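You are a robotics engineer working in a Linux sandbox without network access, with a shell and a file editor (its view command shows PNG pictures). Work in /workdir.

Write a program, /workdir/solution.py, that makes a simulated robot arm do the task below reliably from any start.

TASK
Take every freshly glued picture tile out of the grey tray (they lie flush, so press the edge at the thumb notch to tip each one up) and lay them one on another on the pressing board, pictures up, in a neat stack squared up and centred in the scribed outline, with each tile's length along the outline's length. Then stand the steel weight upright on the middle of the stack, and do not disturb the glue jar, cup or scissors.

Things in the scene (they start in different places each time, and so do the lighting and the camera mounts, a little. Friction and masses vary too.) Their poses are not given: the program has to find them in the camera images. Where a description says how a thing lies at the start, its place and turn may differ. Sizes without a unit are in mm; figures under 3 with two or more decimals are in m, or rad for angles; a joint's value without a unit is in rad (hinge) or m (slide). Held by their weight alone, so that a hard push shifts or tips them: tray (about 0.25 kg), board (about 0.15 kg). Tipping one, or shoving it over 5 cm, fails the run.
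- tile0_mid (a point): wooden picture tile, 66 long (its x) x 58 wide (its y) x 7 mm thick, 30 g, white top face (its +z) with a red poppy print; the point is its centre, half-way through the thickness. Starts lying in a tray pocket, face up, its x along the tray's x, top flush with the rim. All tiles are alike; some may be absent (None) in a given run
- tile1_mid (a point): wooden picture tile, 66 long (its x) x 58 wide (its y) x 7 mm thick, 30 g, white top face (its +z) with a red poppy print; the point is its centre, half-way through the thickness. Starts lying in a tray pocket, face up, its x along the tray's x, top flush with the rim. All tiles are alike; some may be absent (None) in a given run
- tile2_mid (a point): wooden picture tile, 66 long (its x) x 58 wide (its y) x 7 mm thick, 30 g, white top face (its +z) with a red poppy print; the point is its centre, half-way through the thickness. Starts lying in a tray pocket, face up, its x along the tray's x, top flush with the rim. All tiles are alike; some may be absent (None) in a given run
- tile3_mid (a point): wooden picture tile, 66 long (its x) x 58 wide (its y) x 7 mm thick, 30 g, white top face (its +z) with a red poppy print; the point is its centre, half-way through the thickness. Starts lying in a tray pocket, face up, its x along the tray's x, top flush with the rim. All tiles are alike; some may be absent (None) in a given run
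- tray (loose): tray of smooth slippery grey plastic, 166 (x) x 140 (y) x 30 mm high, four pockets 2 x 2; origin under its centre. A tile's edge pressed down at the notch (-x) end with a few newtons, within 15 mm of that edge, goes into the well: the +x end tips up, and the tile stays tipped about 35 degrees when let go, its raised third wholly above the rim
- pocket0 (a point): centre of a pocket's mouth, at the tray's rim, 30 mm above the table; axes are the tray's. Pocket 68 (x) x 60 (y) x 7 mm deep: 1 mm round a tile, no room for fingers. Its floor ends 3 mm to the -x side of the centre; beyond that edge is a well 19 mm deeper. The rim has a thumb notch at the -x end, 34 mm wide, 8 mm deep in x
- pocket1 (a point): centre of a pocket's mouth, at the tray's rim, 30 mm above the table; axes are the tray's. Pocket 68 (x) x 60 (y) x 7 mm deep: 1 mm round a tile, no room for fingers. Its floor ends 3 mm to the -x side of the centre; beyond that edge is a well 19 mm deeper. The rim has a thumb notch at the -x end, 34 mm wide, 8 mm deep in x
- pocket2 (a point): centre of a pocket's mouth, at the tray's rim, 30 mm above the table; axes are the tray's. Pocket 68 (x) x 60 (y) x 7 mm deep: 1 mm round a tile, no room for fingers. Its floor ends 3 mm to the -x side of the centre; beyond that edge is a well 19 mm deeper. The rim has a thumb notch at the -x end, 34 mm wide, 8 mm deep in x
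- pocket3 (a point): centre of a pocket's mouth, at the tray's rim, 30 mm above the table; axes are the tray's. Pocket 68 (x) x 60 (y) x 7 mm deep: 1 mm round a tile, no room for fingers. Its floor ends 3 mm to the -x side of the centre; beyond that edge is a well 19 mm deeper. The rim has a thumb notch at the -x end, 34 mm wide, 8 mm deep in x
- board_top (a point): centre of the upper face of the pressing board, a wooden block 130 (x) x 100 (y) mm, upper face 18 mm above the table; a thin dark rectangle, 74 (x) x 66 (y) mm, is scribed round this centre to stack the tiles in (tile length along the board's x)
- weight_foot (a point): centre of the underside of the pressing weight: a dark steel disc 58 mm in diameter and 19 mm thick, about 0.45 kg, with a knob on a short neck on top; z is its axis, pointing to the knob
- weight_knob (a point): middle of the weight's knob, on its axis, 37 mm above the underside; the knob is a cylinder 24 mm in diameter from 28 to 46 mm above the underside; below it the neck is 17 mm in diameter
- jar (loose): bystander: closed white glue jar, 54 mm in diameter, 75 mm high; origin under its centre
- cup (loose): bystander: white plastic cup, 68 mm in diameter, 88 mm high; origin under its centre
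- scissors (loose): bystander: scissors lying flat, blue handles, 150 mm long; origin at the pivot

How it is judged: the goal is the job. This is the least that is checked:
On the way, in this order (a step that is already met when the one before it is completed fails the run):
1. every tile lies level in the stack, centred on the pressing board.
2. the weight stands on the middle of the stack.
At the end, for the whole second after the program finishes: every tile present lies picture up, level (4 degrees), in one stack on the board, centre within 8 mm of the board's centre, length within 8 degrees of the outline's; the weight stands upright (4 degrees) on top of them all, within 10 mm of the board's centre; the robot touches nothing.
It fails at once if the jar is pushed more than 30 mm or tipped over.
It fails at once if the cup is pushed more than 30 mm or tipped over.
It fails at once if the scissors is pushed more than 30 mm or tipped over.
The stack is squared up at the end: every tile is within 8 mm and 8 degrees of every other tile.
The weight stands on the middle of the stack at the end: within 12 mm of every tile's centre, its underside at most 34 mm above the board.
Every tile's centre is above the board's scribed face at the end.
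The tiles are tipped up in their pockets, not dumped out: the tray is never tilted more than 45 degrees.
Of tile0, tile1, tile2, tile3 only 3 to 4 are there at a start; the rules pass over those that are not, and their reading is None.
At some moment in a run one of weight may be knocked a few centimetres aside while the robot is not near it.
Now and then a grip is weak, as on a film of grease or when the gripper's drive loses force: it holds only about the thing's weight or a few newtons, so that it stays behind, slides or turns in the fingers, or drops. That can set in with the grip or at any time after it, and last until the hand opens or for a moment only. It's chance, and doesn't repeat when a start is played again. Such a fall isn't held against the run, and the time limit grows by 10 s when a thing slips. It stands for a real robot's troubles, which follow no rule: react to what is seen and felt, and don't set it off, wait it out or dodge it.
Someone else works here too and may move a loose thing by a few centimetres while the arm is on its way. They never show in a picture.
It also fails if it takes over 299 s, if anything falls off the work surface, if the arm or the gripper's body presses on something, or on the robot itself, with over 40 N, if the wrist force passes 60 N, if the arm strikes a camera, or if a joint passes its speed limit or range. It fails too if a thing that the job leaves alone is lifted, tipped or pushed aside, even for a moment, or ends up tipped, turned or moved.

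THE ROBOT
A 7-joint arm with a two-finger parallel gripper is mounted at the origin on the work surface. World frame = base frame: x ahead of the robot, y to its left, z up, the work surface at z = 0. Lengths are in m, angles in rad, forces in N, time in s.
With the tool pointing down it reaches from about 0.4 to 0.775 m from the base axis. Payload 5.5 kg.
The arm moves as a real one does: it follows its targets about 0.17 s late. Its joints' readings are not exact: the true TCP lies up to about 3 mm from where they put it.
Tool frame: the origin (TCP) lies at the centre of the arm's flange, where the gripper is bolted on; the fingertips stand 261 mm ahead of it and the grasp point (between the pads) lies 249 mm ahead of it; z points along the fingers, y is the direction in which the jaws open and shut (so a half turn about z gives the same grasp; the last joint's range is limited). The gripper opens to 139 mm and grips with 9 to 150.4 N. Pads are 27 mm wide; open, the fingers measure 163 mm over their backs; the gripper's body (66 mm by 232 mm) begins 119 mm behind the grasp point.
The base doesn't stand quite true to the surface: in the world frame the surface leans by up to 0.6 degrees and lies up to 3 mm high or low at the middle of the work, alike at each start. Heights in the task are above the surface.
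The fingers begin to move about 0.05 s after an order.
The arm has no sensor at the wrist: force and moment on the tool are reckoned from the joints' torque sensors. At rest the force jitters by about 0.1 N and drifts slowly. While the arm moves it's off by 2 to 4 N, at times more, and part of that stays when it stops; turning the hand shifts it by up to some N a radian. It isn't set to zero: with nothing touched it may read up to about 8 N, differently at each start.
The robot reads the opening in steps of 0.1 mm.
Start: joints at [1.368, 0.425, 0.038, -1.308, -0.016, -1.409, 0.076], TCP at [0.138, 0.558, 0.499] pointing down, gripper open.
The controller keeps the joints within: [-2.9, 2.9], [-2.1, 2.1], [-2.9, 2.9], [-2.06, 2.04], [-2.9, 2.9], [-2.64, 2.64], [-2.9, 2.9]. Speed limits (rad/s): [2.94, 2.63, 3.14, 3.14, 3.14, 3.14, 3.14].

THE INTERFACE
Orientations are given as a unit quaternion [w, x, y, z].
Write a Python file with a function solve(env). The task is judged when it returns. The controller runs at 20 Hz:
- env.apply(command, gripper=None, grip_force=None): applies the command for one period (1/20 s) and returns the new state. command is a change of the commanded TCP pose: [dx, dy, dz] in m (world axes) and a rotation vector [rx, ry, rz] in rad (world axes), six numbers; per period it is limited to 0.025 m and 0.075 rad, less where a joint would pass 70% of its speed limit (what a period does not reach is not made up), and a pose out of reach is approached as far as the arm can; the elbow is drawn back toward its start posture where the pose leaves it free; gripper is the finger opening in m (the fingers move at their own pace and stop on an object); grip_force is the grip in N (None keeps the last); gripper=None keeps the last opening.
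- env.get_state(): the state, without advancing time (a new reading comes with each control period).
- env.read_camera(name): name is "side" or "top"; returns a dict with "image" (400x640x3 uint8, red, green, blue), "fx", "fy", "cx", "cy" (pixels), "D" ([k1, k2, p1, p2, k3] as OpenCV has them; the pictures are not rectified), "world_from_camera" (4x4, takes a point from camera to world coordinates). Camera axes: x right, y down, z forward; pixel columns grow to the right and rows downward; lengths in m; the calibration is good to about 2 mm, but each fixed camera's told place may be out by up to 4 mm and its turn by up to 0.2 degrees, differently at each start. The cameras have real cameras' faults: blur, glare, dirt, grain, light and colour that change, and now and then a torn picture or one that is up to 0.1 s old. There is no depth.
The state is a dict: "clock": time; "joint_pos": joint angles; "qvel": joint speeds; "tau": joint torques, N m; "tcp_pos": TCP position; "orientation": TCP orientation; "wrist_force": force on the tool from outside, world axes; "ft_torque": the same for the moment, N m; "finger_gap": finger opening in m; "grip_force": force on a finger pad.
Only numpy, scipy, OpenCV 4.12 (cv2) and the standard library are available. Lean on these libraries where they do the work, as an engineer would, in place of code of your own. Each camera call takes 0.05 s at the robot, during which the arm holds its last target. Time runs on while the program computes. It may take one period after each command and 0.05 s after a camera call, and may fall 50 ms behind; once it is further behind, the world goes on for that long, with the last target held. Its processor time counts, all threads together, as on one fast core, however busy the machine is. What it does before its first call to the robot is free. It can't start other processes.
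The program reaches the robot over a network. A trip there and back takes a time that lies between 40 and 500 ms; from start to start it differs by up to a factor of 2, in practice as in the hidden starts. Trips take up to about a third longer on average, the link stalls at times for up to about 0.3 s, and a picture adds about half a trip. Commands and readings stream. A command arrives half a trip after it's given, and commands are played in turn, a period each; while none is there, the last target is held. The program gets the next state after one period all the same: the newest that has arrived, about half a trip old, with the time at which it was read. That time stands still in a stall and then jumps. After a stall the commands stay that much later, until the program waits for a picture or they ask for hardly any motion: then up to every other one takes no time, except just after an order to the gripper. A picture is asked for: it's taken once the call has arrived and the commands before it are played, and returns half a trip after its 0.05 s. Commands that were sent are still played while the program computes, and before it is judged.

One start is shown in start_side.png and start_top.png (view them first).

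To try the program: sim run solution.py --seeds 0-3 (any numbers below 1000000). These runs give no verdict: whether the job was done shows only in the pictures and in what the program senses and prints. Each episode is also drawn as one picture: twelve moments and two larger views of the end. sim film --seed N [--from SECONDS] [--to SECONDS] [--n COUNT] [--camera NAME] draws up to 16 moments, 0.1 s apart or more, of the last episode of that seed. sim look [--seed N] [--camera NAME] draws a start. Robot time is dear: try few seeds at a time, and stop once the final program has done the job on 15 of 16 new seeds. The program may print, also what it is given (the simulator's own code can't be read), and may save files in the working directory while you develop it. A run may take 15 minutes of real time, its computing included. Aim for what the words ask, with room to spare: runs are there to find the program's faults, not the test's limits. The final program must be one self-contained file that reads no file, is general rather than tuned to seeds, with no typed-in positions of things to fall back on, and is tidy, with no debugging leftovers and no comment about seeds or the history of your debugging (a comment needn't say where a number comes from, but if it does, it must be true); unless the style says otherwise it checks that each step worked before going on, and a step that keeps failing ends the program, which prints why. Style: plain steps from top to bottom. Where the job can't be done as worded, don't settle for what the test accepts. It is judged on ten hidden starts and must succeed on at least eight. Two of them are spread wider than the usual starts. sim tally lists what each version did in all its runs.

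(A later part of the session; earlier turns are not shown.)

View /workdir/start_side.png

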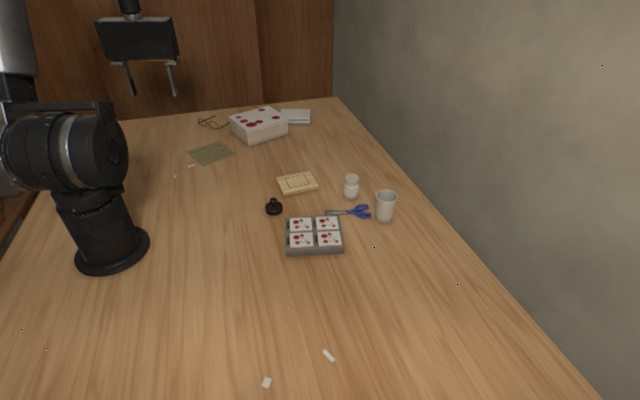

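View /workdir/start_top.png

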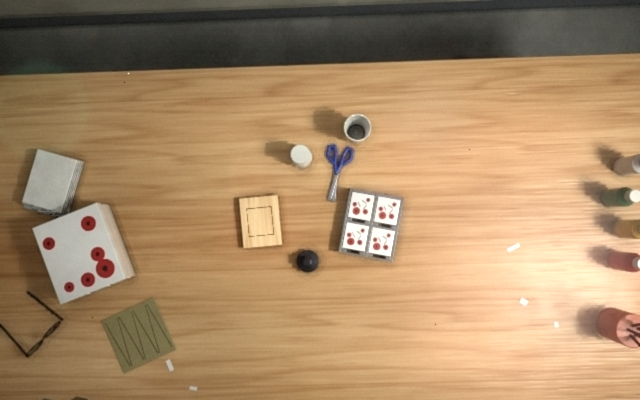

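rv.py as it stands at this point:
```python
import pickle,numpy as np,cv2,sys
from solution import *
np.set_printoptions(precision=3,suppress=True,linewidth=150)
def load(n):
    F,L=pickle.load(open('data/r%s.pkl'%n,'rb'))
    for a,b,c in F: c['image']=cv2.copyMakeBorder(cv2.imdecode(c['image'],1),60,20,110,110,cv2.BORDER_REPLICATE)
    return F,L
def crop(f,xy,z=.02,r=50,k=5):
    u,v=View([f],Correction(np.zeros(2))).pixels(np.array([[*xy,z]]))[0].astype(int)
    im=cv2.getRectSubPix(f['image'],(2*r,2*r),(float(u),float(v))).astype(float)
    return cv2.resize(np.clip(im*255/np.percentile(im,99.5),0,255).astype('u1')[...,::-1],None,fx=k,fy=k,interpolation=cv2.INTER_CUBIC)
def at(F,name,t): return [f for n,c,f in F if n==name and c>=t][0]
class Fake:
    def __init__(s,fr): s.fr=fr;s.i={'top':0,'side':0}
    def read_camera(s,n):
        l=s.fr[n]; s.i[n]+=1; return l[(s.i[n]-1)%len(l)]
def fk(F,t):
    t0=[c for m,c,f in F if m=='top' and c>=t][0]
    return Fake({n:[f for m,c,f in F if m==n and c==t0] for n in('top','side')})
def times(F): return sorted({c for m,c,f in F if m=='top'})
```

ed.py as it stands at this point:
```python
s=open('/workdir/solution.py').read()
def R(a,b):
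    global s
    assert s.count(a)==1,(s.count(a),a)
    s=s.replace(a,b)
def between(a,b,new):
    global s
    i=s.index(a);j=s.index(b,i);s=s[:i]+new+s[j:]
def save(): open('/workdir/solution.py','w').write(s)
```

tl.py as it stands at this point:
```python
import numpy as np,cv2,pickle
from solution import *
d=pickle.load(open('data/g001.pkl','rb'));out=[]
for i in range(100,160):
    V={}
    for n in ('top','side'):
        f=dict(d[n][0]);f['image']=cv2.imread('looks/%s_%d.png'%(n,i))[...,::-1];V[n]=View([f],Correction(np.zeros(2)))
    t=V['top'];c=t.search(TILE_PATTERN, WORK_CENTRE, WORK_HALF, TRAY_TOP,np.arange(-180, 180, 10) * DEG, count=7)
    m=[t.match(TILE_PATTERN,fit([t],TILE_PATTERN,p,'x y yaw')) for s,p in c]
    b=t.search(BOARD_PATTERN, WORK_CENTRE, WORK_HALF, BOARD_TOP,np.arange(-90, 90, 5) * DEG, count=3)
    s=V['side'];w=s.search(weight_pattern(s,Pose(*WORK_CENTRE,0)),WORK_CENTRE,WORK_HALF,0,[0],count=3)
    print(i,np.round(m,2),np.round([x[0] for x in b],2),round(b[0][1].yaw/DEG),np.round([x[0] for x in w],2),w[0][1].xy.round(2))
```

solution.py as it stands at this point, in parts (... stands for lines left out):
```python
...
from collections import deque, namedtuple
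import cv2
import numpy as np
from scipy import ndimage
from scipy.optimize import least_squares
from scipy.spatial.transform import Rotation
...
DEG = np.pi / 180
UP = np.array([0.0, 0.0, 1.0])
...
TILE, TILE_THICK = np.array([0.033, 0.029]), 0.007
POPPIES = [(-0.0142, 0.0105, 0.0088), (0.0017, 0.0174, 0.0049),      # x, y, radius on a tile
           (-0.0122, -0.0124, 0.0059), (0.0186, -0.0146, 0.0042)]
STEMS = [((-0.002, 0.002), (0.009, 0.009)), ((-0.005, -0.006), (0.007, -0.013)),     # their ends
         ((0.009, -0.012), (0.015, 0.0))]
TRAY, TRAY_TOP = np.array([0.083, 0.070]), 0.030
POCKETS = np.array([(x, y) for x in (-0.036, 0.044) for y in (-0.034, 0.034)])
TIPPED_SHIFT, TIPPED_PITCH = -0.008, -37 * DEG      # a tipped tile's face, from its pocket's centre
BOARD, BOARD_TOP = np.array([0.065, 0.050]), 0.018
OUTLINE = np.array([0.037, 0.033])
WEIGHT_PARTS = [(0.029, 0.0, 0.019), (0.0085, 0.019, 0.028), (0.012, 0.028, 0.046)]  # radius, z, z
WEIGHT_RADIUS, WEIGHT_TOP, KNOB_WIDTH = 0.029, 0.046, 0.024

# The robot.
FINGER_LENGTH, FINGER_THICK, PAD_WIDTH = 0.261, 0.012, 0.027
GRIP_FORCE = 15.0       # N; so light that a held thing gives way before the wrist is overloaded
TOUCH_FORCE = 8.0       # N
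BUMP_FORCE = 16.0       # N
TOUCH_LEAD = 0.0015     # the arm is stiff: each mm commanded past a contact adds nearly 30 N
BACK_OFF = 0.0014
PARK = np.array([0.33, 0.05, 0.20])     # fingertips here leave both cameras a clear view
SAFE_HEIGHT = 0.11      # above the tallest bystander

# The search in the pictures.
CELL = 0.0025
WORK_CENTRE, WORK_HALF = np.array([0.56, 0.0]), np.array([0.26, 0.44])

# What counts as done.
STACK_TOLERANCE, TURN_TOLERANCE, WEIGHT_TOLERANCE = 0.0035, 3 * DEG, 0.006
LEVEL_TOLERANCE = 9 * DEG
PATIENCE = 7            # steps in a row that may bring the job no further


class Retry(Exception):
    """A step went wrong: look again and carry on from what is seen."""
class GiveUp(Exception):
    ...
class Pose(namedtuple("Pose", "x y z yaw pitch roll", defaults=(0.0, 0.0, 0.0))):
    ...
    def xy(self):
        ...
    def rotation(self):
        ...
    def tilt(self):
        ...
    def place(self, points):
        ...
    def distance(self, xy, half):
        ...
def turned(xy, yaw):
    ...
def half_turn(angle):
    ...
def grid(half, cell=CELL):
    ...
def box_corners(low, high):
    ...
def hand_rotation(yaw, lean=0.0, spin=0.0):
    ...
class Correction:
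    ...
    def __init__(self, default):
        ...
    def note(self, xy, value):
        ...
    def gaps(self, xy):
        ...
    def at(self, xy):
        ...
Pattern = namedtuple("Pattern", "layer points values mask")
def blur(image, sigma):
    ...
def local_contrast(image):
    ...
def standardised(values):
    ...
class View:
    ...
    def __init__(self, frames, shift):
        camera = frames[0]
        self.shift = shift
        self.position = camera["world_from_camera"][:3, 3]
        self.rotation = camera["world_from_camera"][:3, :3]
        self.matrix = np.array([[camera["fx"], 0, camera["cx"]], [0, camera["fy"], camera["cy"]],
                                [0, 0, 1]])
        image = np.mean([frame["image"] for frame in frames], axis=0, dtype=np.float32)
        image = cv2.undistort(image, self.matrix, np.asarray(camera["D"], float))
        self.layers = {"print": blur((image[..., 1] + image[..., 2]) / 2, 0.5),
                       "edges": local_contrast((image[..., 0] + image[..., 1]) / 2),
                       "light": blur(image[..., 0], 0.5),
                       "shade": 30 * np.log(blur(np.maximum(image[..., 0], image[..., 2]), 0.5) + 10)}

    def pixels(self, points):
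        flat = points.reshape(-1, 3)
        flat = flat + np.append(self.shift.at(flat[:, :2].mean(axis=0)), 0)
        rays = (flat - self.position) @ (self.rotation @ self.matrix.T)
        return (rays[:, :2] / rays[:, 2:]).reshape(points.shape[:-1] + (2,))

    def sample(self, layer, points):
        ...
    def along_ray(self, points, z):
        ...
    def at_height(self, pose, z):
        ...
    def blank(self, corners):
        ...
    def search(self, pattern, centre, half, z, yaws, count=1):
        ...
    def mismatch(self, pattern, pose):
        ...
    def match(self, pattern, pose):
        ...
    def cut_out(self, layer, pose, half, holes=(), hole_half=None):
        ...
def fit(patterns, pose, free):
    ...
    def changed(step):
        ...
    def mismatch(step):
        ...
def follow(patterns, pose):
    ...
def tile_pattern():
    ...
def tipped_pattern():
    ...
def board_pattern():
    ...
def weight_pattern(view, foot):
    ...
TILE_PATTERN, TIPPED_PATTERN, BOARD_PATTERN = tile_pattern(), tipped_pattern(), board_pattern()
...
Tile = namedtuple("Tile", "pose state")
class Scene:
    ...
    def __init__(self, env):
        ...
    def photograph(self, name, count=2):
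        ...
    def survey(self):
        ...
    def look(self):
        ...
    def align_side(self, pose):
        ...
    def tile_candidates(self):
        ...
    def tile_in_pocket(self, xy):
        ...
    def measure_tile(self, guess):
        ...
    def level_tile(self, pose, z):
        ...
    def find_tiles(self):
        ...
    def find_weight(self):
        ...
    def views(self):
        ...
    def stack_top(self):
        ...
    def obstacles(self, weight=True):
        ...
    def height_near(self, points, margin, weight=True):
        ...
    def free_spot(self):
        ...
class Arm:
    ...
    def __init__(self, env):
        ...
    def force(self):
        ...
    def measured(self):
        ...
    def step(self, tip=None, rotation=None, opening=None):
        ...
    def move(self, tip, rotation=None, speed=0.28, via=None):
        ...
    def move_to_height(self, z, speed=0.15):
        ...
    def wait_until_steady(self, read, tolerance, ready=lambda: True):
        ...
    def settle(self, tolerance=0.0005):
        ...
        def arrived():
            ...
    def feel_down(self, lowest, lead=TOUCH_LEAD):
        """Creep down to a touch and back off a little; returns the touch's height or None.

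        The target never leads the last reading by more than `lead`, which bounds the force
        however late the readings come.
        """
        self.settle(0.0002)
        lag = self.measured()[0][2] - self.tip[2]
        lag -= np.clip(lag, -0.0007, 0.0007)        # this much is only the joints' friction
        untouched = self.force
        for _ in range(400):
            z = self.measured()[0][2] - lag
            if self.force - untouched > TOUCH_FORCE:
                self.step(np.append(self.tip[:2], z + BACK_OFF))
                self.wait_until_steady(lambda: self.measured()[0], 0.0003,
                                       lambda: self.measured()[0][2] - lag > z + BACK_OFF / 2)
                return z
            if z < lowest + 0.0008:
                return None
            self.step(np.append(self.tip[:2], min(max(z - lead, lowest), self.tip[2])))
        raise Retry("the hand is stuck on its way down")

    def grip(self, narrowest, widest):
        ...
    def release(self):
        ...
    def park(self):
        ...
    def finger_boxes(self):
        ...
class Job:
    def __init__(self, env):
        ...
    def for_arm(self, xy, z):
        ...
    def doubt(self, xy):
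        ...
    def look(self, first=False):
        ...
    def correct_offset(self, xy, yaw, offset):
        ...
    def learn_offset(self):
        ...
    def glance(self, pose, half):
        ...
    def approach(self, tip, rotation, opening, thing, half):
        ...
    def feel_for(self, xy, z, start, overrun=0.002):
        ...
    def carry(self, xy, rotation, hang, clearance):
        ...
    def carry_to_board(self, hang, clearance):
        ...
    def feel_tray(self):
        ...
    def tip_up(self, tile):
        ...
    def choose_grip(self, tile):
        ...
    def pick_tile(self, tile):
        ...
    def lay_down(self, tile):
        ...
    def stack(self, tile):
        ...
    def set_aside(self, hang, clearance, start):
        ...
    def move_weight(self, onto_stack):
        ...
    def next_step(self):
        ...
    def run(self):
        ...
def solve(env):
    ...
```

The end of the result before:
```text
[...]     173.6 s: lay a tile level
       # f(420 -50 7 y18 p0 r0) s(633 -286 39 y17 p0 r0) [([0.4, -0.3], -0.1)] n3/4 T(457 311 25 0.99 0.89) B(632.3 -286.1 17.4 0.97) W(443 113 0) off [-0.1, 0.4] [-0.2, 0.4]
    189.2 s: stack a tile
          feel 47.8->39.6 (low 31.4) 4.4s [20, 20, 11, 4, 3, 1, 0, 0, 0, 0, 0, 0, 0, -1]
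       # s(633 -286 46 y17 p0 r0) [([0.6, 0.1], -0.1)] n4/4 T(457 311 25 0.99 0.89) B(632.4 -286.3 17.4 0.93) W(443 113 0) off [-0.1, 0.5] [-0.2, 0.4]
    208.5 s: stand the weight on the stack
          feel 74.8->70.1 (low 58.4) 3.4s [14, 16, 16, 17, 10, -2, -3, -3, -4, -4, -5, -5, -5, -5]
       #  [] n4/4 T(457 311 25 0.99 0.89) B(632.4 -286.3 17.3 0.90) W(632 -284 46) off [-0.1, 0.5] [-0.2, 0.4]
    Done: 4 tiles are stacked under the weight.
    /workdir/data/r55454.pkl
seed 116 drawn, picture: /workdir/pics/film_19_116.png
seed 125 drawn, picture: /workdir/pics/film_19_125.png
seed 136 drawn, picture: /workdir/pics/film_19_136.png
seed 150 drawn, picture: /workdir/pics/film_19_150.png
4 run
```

```bash
cd /workdir; python3 - <<'E'
from rv import *
o=[]
for n,xy in ((58142,(.611,.247)),(56588,(.681,-.147)),(58354,(.652,-.208)),(55454,(.632,-.286))):
  F,L=load(n);t=times(F)[-1]
  o.append(np.vstack([crop(at(F,c,t),xy,.04,30,7) for c in('top','side')]))
  sc=Scene(fk(F,0));sc.survey()
  for t in times(F)[1:]:
    sc.env=fk(F,t);sc.look()
    if t in times(F)[-2:]:
      w=sc.weight;print(n,sc.board.xy,w.xy,[fit({v:weight_pattern(v,w)},w,'x y').xy for v in sc.views])
cv2.imwrite('z.png',np.hstack(o))
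F,L=load(56588)
print(np.array([(s['clock'],s['tcp_pos'][2]*1e3-261,s['finger_gap']*1e3,s['grip_force'],s['wrist_force'][2]) for s in L if 95<s['clock']<99.5][::2]))
E
```

View /workdir/z.png

```text
58142 [0.612 0.247] [ 0.593 -0.023] [array([ 0.596, -0.021]), array([ 0.59 , -0.029])]
58142 [0.611 0.247] [0.608 0.251] [array([0.608, 0.252]), array([0.608, 0.251])]
56588 [ 0.681 -0.147] [0.504 0.074] [array([0.504, 0.074]), array([0.505, 0.074])]
56588 [ 0.681 -0.147] [ 0.685 -0.143] [array([ 0.686, -0.145]), array([ 0.685, -0.142])]
58354 [ 0.652 -0.208] [0.443 0.066] [array([0.443, 0.066]), array([0.443, 0.064])]
58354 [ 0.652 -0.208] [ 0.653 -0.206] [array([ 0.653, -0.199]), array([ 0.653, -0.206])]
55454 [ 0.632 -0.286] [0.443 0.113] [array([0.443, 0.114]), array([0.442, 0.113])]
55454 [ 0.632 -0.286] [ 0.632 -0.284] [array([ 0.638, -0.27 ]), array([ 0.632, -0.283])]
[[95.008 37.742 57.798 15.    -4.116]
 [95.108 37.713 57.798 14.999 -3.763]
 [95.208 37.36  57.798 14.999 -2.749]
 [95.3   36.541 57.798 14.998 -3.726]
 [95.408 35.514 57.798 14.999 -3.683]
 [95.508 34.967 57.798 14.999 -3.92 ]
 [95.608 34.533 57.798 15.    -3.299]
 [95.7   34.093 57.798 14.998 -3.065]
 [95.808 33.693 57.798 14.999 -2.583]
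 [95.908 33.41  57.798 14.998 -2.485]
 [96.008 33.168 57.798 14.999 -1.979]
 [96.1   32.887 57.798 15.    -1.58 ]
 [96.208 32.58  57.798 14.997 -1.322]
 [96.308 32.459 57.798 14.999 -1.502]
 [96.408 32.826 57.798 14.997 -2.06 ]
 [96.508 33.162 57.798 14.999 -1.549]
 [96.608 32.54  57.798 14.998 -3.302]
 [96.708 32.141 57.798 15.    -4.024]
 [96.808 31.889 57.798 14.999 -3.317]
 [96.908 31.624 57.798 14.998 -4.24 ]
 [97.008 31.407 57.798 15.    -4.488]
 [97.108 31.163 57.798 15.    -3.937]
 [97.208 30.896 57.798 14.999 -3.449]
 [97.308 30.627 57.798 14.999 -3.854]
 [97.408 30.378 57.798 14.999 -3.971]
 [97.508 30.162 57.798 14.999 -4.196]
 [97.608 29.863 57.798 14.999 -4.346]
 [97.708 29.39  57.798 15.001 -3.314]
 [97.808 29.076 57.798 14.999 -3.485]
 [97.908 28.752 57.798 14.999 -3.064]
 [98.008 28.364 57.798 14.999 -3.698]
 [98.108 28.012 57.798 15.    -4.051]
 [98.208 27.651 57.798 14.999 -3.815]
 [98.308 27.297 57.798 14.999 -3.043]
 [98.408 26.943 57.798 14.999 -3.375]
 [98.508 26.593 57.798 14.999 -3.353]
 [98.608 26.244 57.798 14.999 -3.06 ]
 [98.708 25.899 57.798 15.    -3.401]
 [98.808 25.556 57.798 14.999 -3.342]
 [98.9   25.202 57.798 14.999 -3.517]
 [99.008 24.86  57.798 15.    -3.246]
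 [99.108 24.603 57.798 15.004  3.227]
 [99.208 24.591 57.798 15.012  7.955]
 [99.308 24.562 57.798 15.022 13.659]
 [99.408 24.535 57.798 15.027 17.216]]
```

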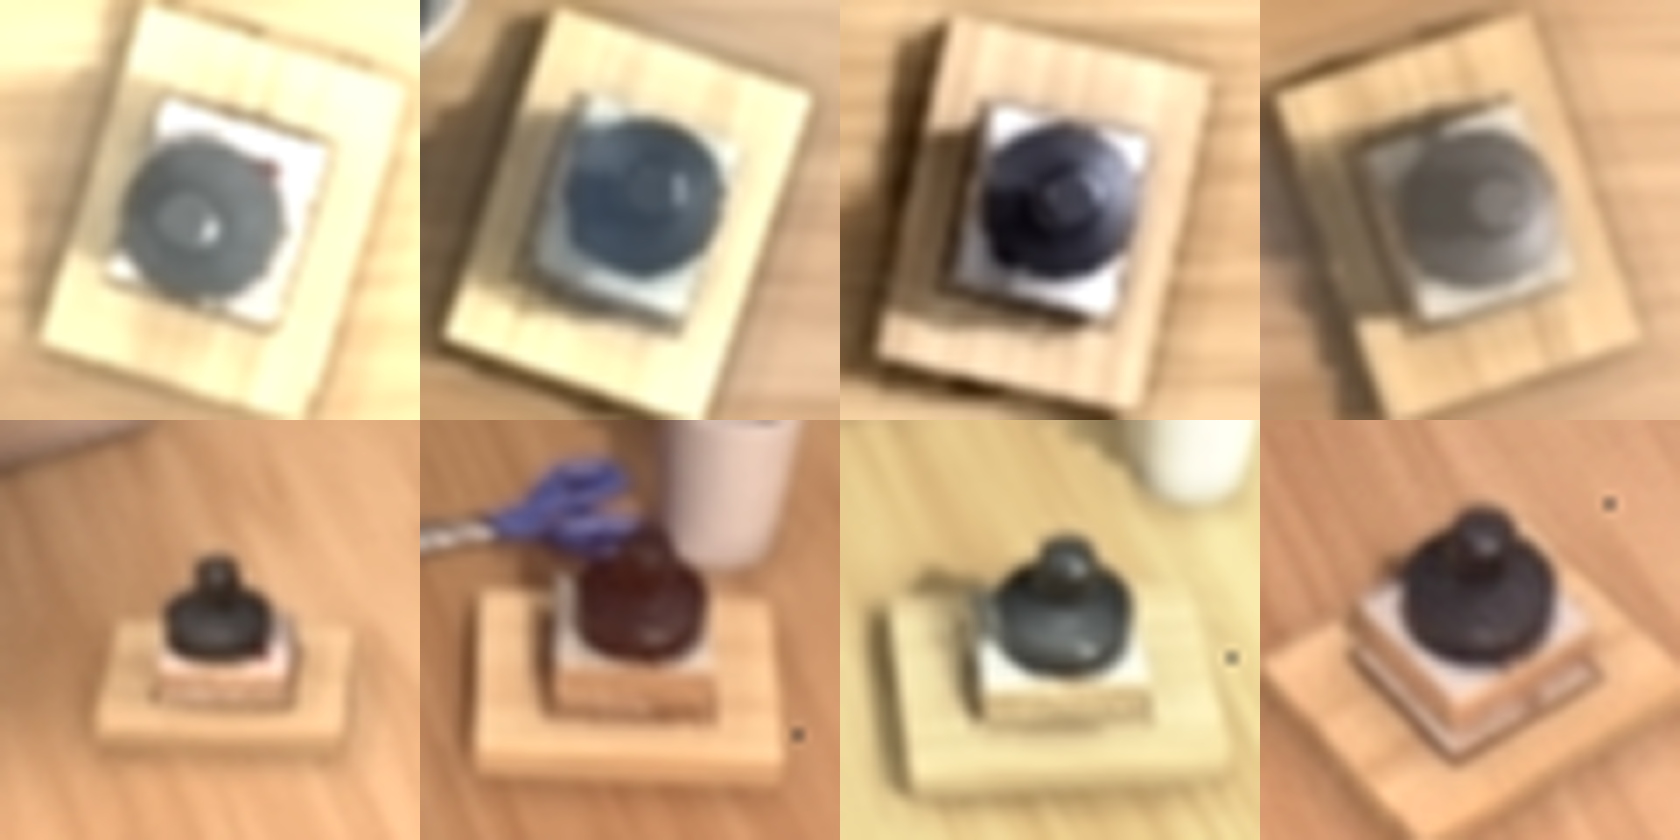

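```bash
cd /workdir; python3 - <<'E'
from ed import *
R("BACK_OFF = 0.0014","BACK_OFF = 0.0018")
R('''                self.wait_until_steady(lambda: self.measured()[0], 0.0003,
                                       lambda: self.measured()[0][2] - lag > z + BACK_OFF / 2)
''','''                self.wait_until_steady(lambda: self.measured()[0], 0.0005, lambda: self.force < untouched + 3)
''')
between('        self.layers = {','    def pixels','''        red, green, blue = cv2.split(image)
        bright = blur(np.maximum(red, blue), 0.5)
        self.layers = {"print": blur((green + blue) / 2, 0.5),
                       "edges": local_contrast((red + green) / 2),
                       "light": blur(red, 0.5),
                       "shade": 30 * np.log(np.minimum(bright, np.median(bright[::4, ::4])) + 10)}

''')
save()
E
python3 - <<'E'
from rv import *
for n in (58142,56588,58354,55454):
  F,L=load(n)
  sc=Scene(fk(F,0));sc.survey()
  for t in times(F)[1:]:
    sc.env=fk(F,t);sc.look()
    if t in times(F)[-2:]:
      w=sc.weight;print(n,sc.board.xy,w.xy,[(fit({v:weight_pattern(v,w)},w,'x y').xy,round(float(v.match(weight_pattern(v,w),w)),2)) for v in sc.views])
E
python3 tl.py | awk '{print $1,$(NF-5),$(NF-4),$(NF-3),$(NF-2),$(NF-1),$NF}' | paste - - -
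```

```text
58142 [0.612 0.247] [ 0.594 -0.023] [(array([ 0.596, -0.021]), 0.77), (array([ 0.59, -0.03]), 0.69)]
58142 [0.611 0.247] [0.608 0.251] [(array([0.608, 0.252]), 0.92), (array([0.608, 0.25 ]), 0.84)]
56588 [ 0.681 -0.147] [0.504 0.074] [(array([0.504, 0.074]), 0.92), (array([0.505, 0.075]), 0.87)]
56588 [ 0.681 -0.147] [ 0.685 -0.143] [(array([ 0.686, -0.143]), 0.8), (array([ 0.685, -0.141]), 0.81)]
58354 [ 0.652 -0.208] [0.443 0.066] [(array([0.443, 0.066]), 0.82), (array([0.443, 0.064]), 0.83)]
58354 [ 0.652 -0.208] [ 0.653 -0.206] [(array([ 0.653, -0.197]), 0.6), (array([ 0.653, -0.206]), 0.75)]
55454 [ 0.632 -0.286] [0.443 0.113] [(array([0.443, 0.114]), 0.93), (array([0.442, 0.113]), 0.89)]
55454 [ 0.632 -0.286] [ 0.632 -0.284] [(array([ 0.638, -0.269]), 0.48), (array([ 0.632, -0.284]), 0.86)]
Traceback (most recent call last):
  File "/workdir/tl.py", line 9, in <module>
    m=[t.match(TILE_PATTERN,fit([t],TILE_PATTERN,p,'x y yaw')) for s,p in c]
                            ~~~^^^^^^^^^^^^^^^^^^^^^^^^^^^^^^
TypeError: fit() takes 3 positional arguments but 4 were given
```

```bash
cd /workdir; python3 - <<'E'
from ed import *
R('''        bright = blur(np.maximum(red, blue), 0.5)
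''','')
R("np.minimum(bright, np.median(bright[::4, ::4])) + 10","blur(np.maximum(red, blue), 0.5) + 10")
R("3 * DEG, 0.006","3 * DEG, 0.007")
save()
E
cat > inj.py <<'E'

_carry=Job.carry;_st={'n':0,'at':None,'rng':None}
def _c(self,*a):
    if _st['rng'] is None:
        _st['rng']=np.random.default_rng(int(self.scene.top.position[0]*1e6)+SALT); _st['left']=3
    r=_st['rng'];w=self.arm.held<.04
    if (w and not _st.get('w')) or (not w and _st['left'] and r.random()<.6):
        _st['at']=int(r.integers(5,52))
        if w: _st['w']=1
        else: _st['left']-=1
    _carry(self,*a)
Job.carry=_c
_step=Arm.step
def _s(self,tip=None,rotation=None,opening=None):
    if _st['at'] is not None:
        _st['at']-=1
        if not self.held and _st['at']>0: _st['at']=None
        elif _st['at']==0: opening=self.held+.003;_st['g']=self.held;print('      INJECT drop at',_mm(self.tip))
        elif _st['at']==-4: opening=_st['g']-.016;_st['at']=None
    _step(self,tip,rotation,opening)
Arm.step=_s
E
cat > inj.sh <<'E'
cd /workdir; (cat solution.py wrap.py; echo "SALT=${2:-0}"; cat inj.py) > dev.py; sim run dev.py --seeds $1 | grep -v '      feel' | sed 's/ off \[.*//'
E
rm data/r*; sh inj.sh 101,109,113,146
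```

```text
seed 101: ran (234.12 s, 17.27 s of it while the program computed)
  peaks (forces smoothed over 0.04 s; joint_speed as a share of its limit): {'wrist_N': 39.67, 'joint_speed': 0.48}; upsets: ['weight knocked at 28.0 s']
  printed:
       # p p p [] n0/3 T(438 -262 9 1.00 1.00) B(612.1 301.9 -6.1 1.00) W(539 -65 0)
      1.9 s: tip up a tile
       # a(392 -235 29 y9 p-37 r0) p p [] n0/3 T(439 -262 9 0.99 0.99) B(612.1 301.9 -6.1 1.00) W(539 -65 0)
     26.6 s: lay a tile level
          INJECT drop at [412.7, 11.1, 68.1]
             it slipped out of the fingers
       # p p f(404 13 7 y-1 p0 r0) [] n0/3 T(437 -262 9 0.99 0.99) B(612.1 301.9 -6.1 1.00) W(489 -45 0)
     39.1 s: stack a tile
          INJECT drop at [404.1, 13.0, 14.6]
             it slipped out of the fingers
       # p p f(403 12 7 y-1 p0 r0) [] n0/3 T(437 -262 9 0.99 0.99) B(612.1 301.9 -6.1 1.00) W(489 -45 0)
     52.9 s: stack a tile
       # p p s(612 299 25 y-6 p0 r0) [([0.6, -3.1], 0.2)] n1/3 T(437 -262 9 0.99 0.99) B(612.1 301.9 -6.1 1.00) W(489 -45 0)
     77.0 s: tip up a tile
       # p a(470 -224 29 y9 p-37 r0) s(612 299 25 y-6 p0 r0) [([0.6, -3.2], 0.2)] n1/3 T(437 -262 9 0.99 0.98) B(612.1 301.9 -6.1 1.00) W(489 -45 0)
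     90.1 s: lay a tile level
       # p f(400 130 7 y-7 p0 r0) s(612 299 25 y-6 p0 r0) [([0.6, -3.1], 0.2)] n1/3 T(436 -262 9 0.99 0.98) B(612.1 301.9 -6.1 1.00) W(489 -45 0)
    105.6 s: stack a tile
          INJECT drop at [418.0, 216.3, 35.1]
             it slipped out of the fingers
       # p f(416 209 7 y-7 p0 r0) s(612 299 25 y-6 p0 r0) [([0.6, -3.1], 0.2)] n1/3 T(436 -262 8 0.99 0.98) B(612.1 301.9 -6.1 1.00) W(489 -45 0)
    120.3 s: stack a tile
       # p s(612 302 32 y-6 p0 r0) [([-0.2, -0.2], 0.1)] n2/3 T(436 -262 9 0.99 0.98) B(612.1 302.1 -6.1 0.99) W(489 -45 0)
    140.7 s: tip up a tile
       # a(479 -291 29 y9 p-37 r0) s(612 302 32 y-6 p0 r0) [([-0.2, -0.2], 0.2)] n2/3 T(437 -263 9 0.98 0.96) B(612.1 302.1 -6.1 0.99) W(489 -45 0)
    152.7 s: lay a tile level
       # f(401 130 7 y-6 p0 r0) s(612 302 32 y-6 p0 r0) [([-0.2, -0.2], 0.1)] n2/3 T(435 -263 9 0.98 0.97) B(612.1 302.1 -6.1 0.98) W(489 -44 0)
    169.1 s: stack a tile
             it slipped out of the fingers
       # f(401 130 7 y-6 p0 r0) s(612 302 32 y-6 p0 r0) [([-0.2, -0.2], 0.2)] n2/3 T(435 -263 9 0.99 0.97) B(612.1 302.1 -6.0 0.99) W(490 -45 0)
    180.1 s: stack a tile
       # s(612 302 39 y-6 p0 r0) [([0.0, -0.1], 0.1)] n3/3 T(436 -263 9 0.99 0.97) B(612.1 302.0 -6.0 0.93) W(489 -45 0)
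    201.5 s: stand the weight on the stack
          INJECT drop at [489.6, -43.9, 77.8]
             it slipped out of the fingers
       # s(612 302 39 y-6 p0 r0) [([0.0, -0.1], 0.0)] n3/3 T(435 -263 9 0.99 0.97) B(612.1 302.1 -6.0 0.94) W(483 -52 0)
    212.1 s: stand the weight on the stack
       #  [] n3/3 T(436 -263 9 0.99 0.97) B(612.1 301.7 -6.0 0.97) W(612 304 39)
    Done: 3 tiles are stacked under the weight.
    /workdir/data/r55880.pkl
seed 109: ran (204.07 s, 16.33 s of it while the program computed)
  peaks (forces smoothed over 0.04 s; joint_speed as a share of its limit): {'wrist_N': 35.28, 'joint_speed': 0.43}
  printed:
       # p p p [] n0/3 T(558 -175 5 1.00 1.00) B(613.8 198.8 0.5 1.00) W(543 36 0)
      1.9 s: tip up a tile
       # p a(509 -145 29 y6 p-37 r0) p [] n0/3 T(555 -174 6 0.98 0.95) B(613.8 198.8 0.5 1.00) W(543 36 0)
     24.7 s: lay a tile level
          INJECT drop at [466.7, -118.0, 67.3]
             it slipped out of the fingers
       # p p f(418 -130 7 y5 p0 r0) [] n0/3 T(556 -182 6 0.83 0.96) B(613.8 198.7 0.5 1.00) W(544 36 0)
     36.0 s: stack a tile
          INJECT drop at [416.9, -122.8, 42.0]
             it slipped out of the fingers
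       # p p f(419 -131 7 y5 p0 r0) [] n0/3 T(556 -182 6 0.86 0.96) B(613.8 198.7 0.5 1.00) W(544 36 0)
     48.6 s: stack a tile
             it slipped out of the fingers
       # p p f(417 -129 7 y4 p0 r0) [] n0/3 T(555 -181 7 0.96 0.97) B(613.8 198.8 0.5 1.00) W(543 36 0)
     58.9 s: stack a tile
       # p p s(614 197 25 y1 p0 r0) [([-0.1, -1.6], 0.3)] n1/3 T(555 -181 7 0.99 0.97) B(613.8 198.7 0.6 1.00) W(543 36 0)
     80.8 s: tip up a tile
       # a(517 -221 29 y6 p-37 r0) p s(614 197 25 y1 p0 r0) [([-0.1, -1.6], 0.3)] n1/3 T(556 -181 6 0.90 0.93) B(613.8 198.7 0.6 1.00) W(544 36 0)
     92.6 s: lay a tile level
       # p f(401 149 7 y0 p0 r0) s(614 197 25 y1 p0 r0) [([-0.1, -1.6], 0.3)] n1/3 T(554 -182 7 0.99 0.97) B(613.8 198.7 0.6 1.00) W(543 36 0)
    107.2 s: stack a tile
       # p s(613 199 32 y1 p0 r0) [([-0.4, -0.2], 0.4)] n2/3 T(555 -182 6 0.87 0.96) B(613.8 199.0 0.6 0.99) W(544 36 0)
    127.5 s: tip up a tile
       # a(596 -212 29 y7 p-37 r0) s(613 199 32 y1 p0 r0) [([-0.5, -0.3], 0.4)] n2/3 T(555 -182 7 0.93 0.90) B(613.8 199.0 0.6 0.99) W(544 36 0)
    140.2 s: lay a tile level
       # f(402 151 7 y0 p0 r0) s(613 199 32 y1 p0 r0) [([-0.4, -0.3], 0.1)] n2/3 T(556 -182 6 0.86 0.95) B(613.8 199.0 0.5 0.99) W(544 36 0)
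    155.7 s: stack a tile
       # s(613 199 39 y0 p0 r0) [([-0.7, 0.0], -0.3)] n3/3 T(556 -182 6 0.87 0.95) B(613.8 198.9 0.5 0.94) W(544 36 0)
    173.5 s: stand the weight on the stack
          INJECT drop at [544.5, 89.5, 77.3]
             it slipped out of the fingers
       # s(613 199 39 y1 p0 r0) [([-0.7, 0.0], 0.2)] n3/3 T(556 -182 7 0.86 0.95) B(613.8 199.0 0.6 0.94) W(547 80 0)
    184.7 s: stand the weight on the stack
       #  [] n3/3 T(555 -182 7 0.97 0.96) B(613.7 198.7 0.5 0.95) W(614 202 39)
    Done: 3 tiles are stacked under the weight.
    /workdir/data/r55798.pkl
seed 113: ran (190.92 s, 16.09 s of it while the program computed)
  peaks (forces smoothed over 0.04 s; joint_speed as a share of its limit): {'wrist_N': 42.9, 'joint_speed': 0.43}
  printed:
       # p p p [] n0/3 T(532 70 10 1.00 1.00) B(470.4 -225.6 -15.3 1.00) W(468 -82 0)
      1.9 s: tip up a tile
       # p a(485 95 29 y10 p-37 r0) p [] n0/3 T(532 70 10 0.99 0.95) B(470.4 -225.6 -15.4 1.00) W(468 -82 0)
     23.1 s: lay a tile level
          INJECT drop at [390.6, 154.5, 65.4]
             it slipped out of the fingers
       # p p f(380 157 7 y-11 p0 r0) [] n0/3 T(531 69 10 0.99 0.98) B(470.4 -225.6 -15.4 1.00) W(468 -82 0)
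     35.9 s: stack a tile
       # p p s(469 -223 25 y-15 p0 r0) [([-1.9, 2.2], 0.1)] n1/3 T(531 69 10 0.99 0.99) B(470.4 -225.6 -15.4 1.00) W(467 -82 0)
     58.9 s: tip up a tile
       # a(495 28 29 y10 p-37 r0) p s(469 -223 25 y-15 p0 r0) [([-1.8, 2.0], 0.3)] n1/3 T(531 69 10 0.98 0.94) B(470.5 -225.4 -15.4 0.99) W(467 -82 0)
     70.0 s: lay a tile level
          INJECT drop at [391.6, 121.0, 65.6]
             it slipped out of the fingers
       # p f(379 124 7 y-3 p0 r0) s(469 -223 25 y-15 p0 r0) [([-1.8, 2.2], 0.1)] n1/3 T(530 69 10 0.99 0.97) B(470.4 -225.6 -15.4 1.00) W(467 -82 0)
     82.2 s: stack a tile
       # p s(469 -225 32 y-15 p0 r0) [([-1.2, -0.3], 0.2)] n2/3 T(530 69 10 0.99 0.97) B(470.4 -225.3 -15.4 0.98) W(468 -82 0)
    100.4 s: tip up a tile
       # a(561 109 29 y10 p-37 r0) s(469 -225 32 y-15 p0 r0) [([-1.2, -0.3], 0.2)] n2/3 T(530 69 10 0.98 0.89) B(470.5 -225.3 -15.4 0.98) W(467 -82 0)
    113.2 s: lay a tile level
          INJECT drop at [573.3, 112.0, 65.8]
             it slipped out of the fingers
       # a(559 109 29 y11 p-37 r0) s(469 -225 32 y-15 p0 r0) [([-1.2, -0.3], 0.2)] n2/3 T(529 69 11 0.98 0.89) B(470.4 -225.4 -15.4 0.98) W(467 -82 0)
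    124.4 s: lay a tile level
       # f(361 221 7 y-16 p0 r0) s(469 -225 32 y-15 p0 r0) [([-1.2, -0.3], 0.2)] n2/3 T(527 69 11 0.98 0.94) B(470.4 -225.4 -15.4 0.98) W(467 -82 0)
    138.9 s: stack a tile
       # s(469 -225 39 y-15 p0 r0) [([-1.9, 0.1], -0.0)] n3/3 T(527 68 11 0.98 0.96) B(470.5 -225.3 -15.4 0.95) W(467 -82 0)
    160.1 s: stand the weight on the stack
          INJECT drop at [467.1, -83.4, 65.7]
             it slipped out of the fingers
       # s(469 -225 39 y-15 p0 r0) [([-1.9, 0.2], -0.0)] n3/3 T(528 69 11 0.97 0.93) B(470.5 -225.3 -15.4 0.95) W(472 -79 0)
    170.6 s: stand the weight on the stack
       #  [] n3/3 T(527 69 11 0.96 0.94) B(470.6 -225.2 -15.4 0.94) W(470 -223 39)
    Done: 3 tiles are stacked under the weight.
    /workdir/data/r55322.pkl
seed 146: ran (195.13 s, 16.12 s of it while the program computed)
  peaks (forces smoothed over 0.04 s; joint_speed as a share of its limit): {'wrist_N': 34.83, 'joint_speed': 0.38}
  printed:
       # p p p [] n0/3 T(460 246 20 1.00 1.00) B(595.9 -164.9 -4.9 1.00) W(449 -6 0)
      1.9 s: tip up a tile
       # p a(407 264 29 y20 p-37 r0) p [] n0/3 T(459 246 20 1.00 0.96) B(596.0 -164.7 -4.9 0.98) W(449 -6 0)
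     22.8 s: lay a tile level
          INJECT drop at [419.5, 267.9, 80.2]
             it slipped out of the fingers
       # p a(406 263 29 y20 p-37 r0) p [] n0/3 T(458 247 20 0.99 0.96) B(595.9 -164.8 -4.9 1.00) W(449 -6 0)
     32.9 s: lay a tile level
          INJECT drop at [410.7, 233.8, 80.2]
             it slipped out of the fingers
       # p p a(400 233 37 y13 p0 r0) [] n0/3 T(456 247 20 0.80 0.56) B(595.9 -164.9 -4.9 1.00) W(449 -5 0)
     43.9 s: lay a tile level
          INJECT drop at [391.0, -71.9, 54.0]
             it slipped out of the fingers
       # p p f(394 -70 7 y-3 p0 r0) [] n0/3 T(457 246 20 0.99 0.98) B(595.9 -164.9 -4.9 1.00) W(449 -6 0)
     56.2 s: stack a tile
       # p p s(597 -164 25 y-4 p0 r0) [([1.1, 0.4], 0.4)] n1/3 T(457 246 20 0.99 0.98) B(595.9 -164.8 -4.8 1.00) W(449 -6 0)
     76.7 s: tip up a tile
       # a(428 199 29 y20 p-37 r0) p s(597 -164 25 y-5 p0 r0) [([1.1, 0.3], 0.4)] n1/3 T(456 246 20 0.98 0.93) B(596.0 -164.7 -4.9 0.99) W(449 -6 0)
     88.3 s: lay a tile level
       # p f(391 -170 7 y-5 p0 r0) s(597 -164 25 y-4 p0 r0) [([1.1, 0.4], 0.4)] n1/3 T(456 245 20 0.99 0.96) B(595.9 -164.8 -4.9 1.00) W(449 -6 0)
    103.0 s: stack a tile
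       # p s(596 -165 32 y-5 p0 r0) [([0.4, -0.1], -0.1)] n2/3 T(456 245 20 0.99 0.96) B(596.0 -164.6 -4.8 0.94) W(449 -6 0)
    122.0 s: tip up a tile
       # a(501 225 29 y19 p-37 r0) s(596 -165 32 y-5 p0 r0) [([0.4, -0.1], -0.2)] n2/3 T(455 245 19 0.98 0.89) B(596.0 -164.6 -4.8 0.95) W(449 -6 0)
    134.2 s: lay a tile level
       # f(390 -170 7 y-5 p0 r0) s(596 -165 32 y-5 p0 r0) [([0.4, -0.2], -0.2)] n2/3 T(454 244 19 0.99 0.94) B(596.0 -164.6 -4.8 0.94) W(449 -6 0)
    149.3 s: stack a tile
       # s(596 -165 39 y-4 p0 r0) [([-0.2, 0.1], 0.4)] n3/3 T(454 244 19 0.99 0.94) B(596.0 -164.8 -4.8 0.92) W(449 -6 0)
    167.1 s: stand the weight on the stack
          INJECT drop at [449.8, -8.1, 42.0]
             it slipped out of the fingers
       # s(596 -165 39 y-5 p0 r0) [([-0.1, -0.1], 0.3)] n3/3 T(454 244 19 0.96 0.94) B(596.0 -164.5 -4.8 0.92) W(447 -2 0)
    176.1 s: stand the weight on the stack
       #  [] n3/3 T(454 244 19 0.99 0.94) B(596.0 -164.8 -4.8 0.90) W(596 -159 39)
    Done: 3 tiles are stacked under the weight.
    /workdir/data/r54745.pkl
seed 101 drawn, picture: /workdir/pics/film_23_101.png
seed 109 drawn, picture: /workdir/pics/film_23_109.png
seed 113 drawn, picture: /workdir/pics/film_23_113.png
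seed 146 drawn, picture: /workdir/pics/film_23_146.png
4 run
```

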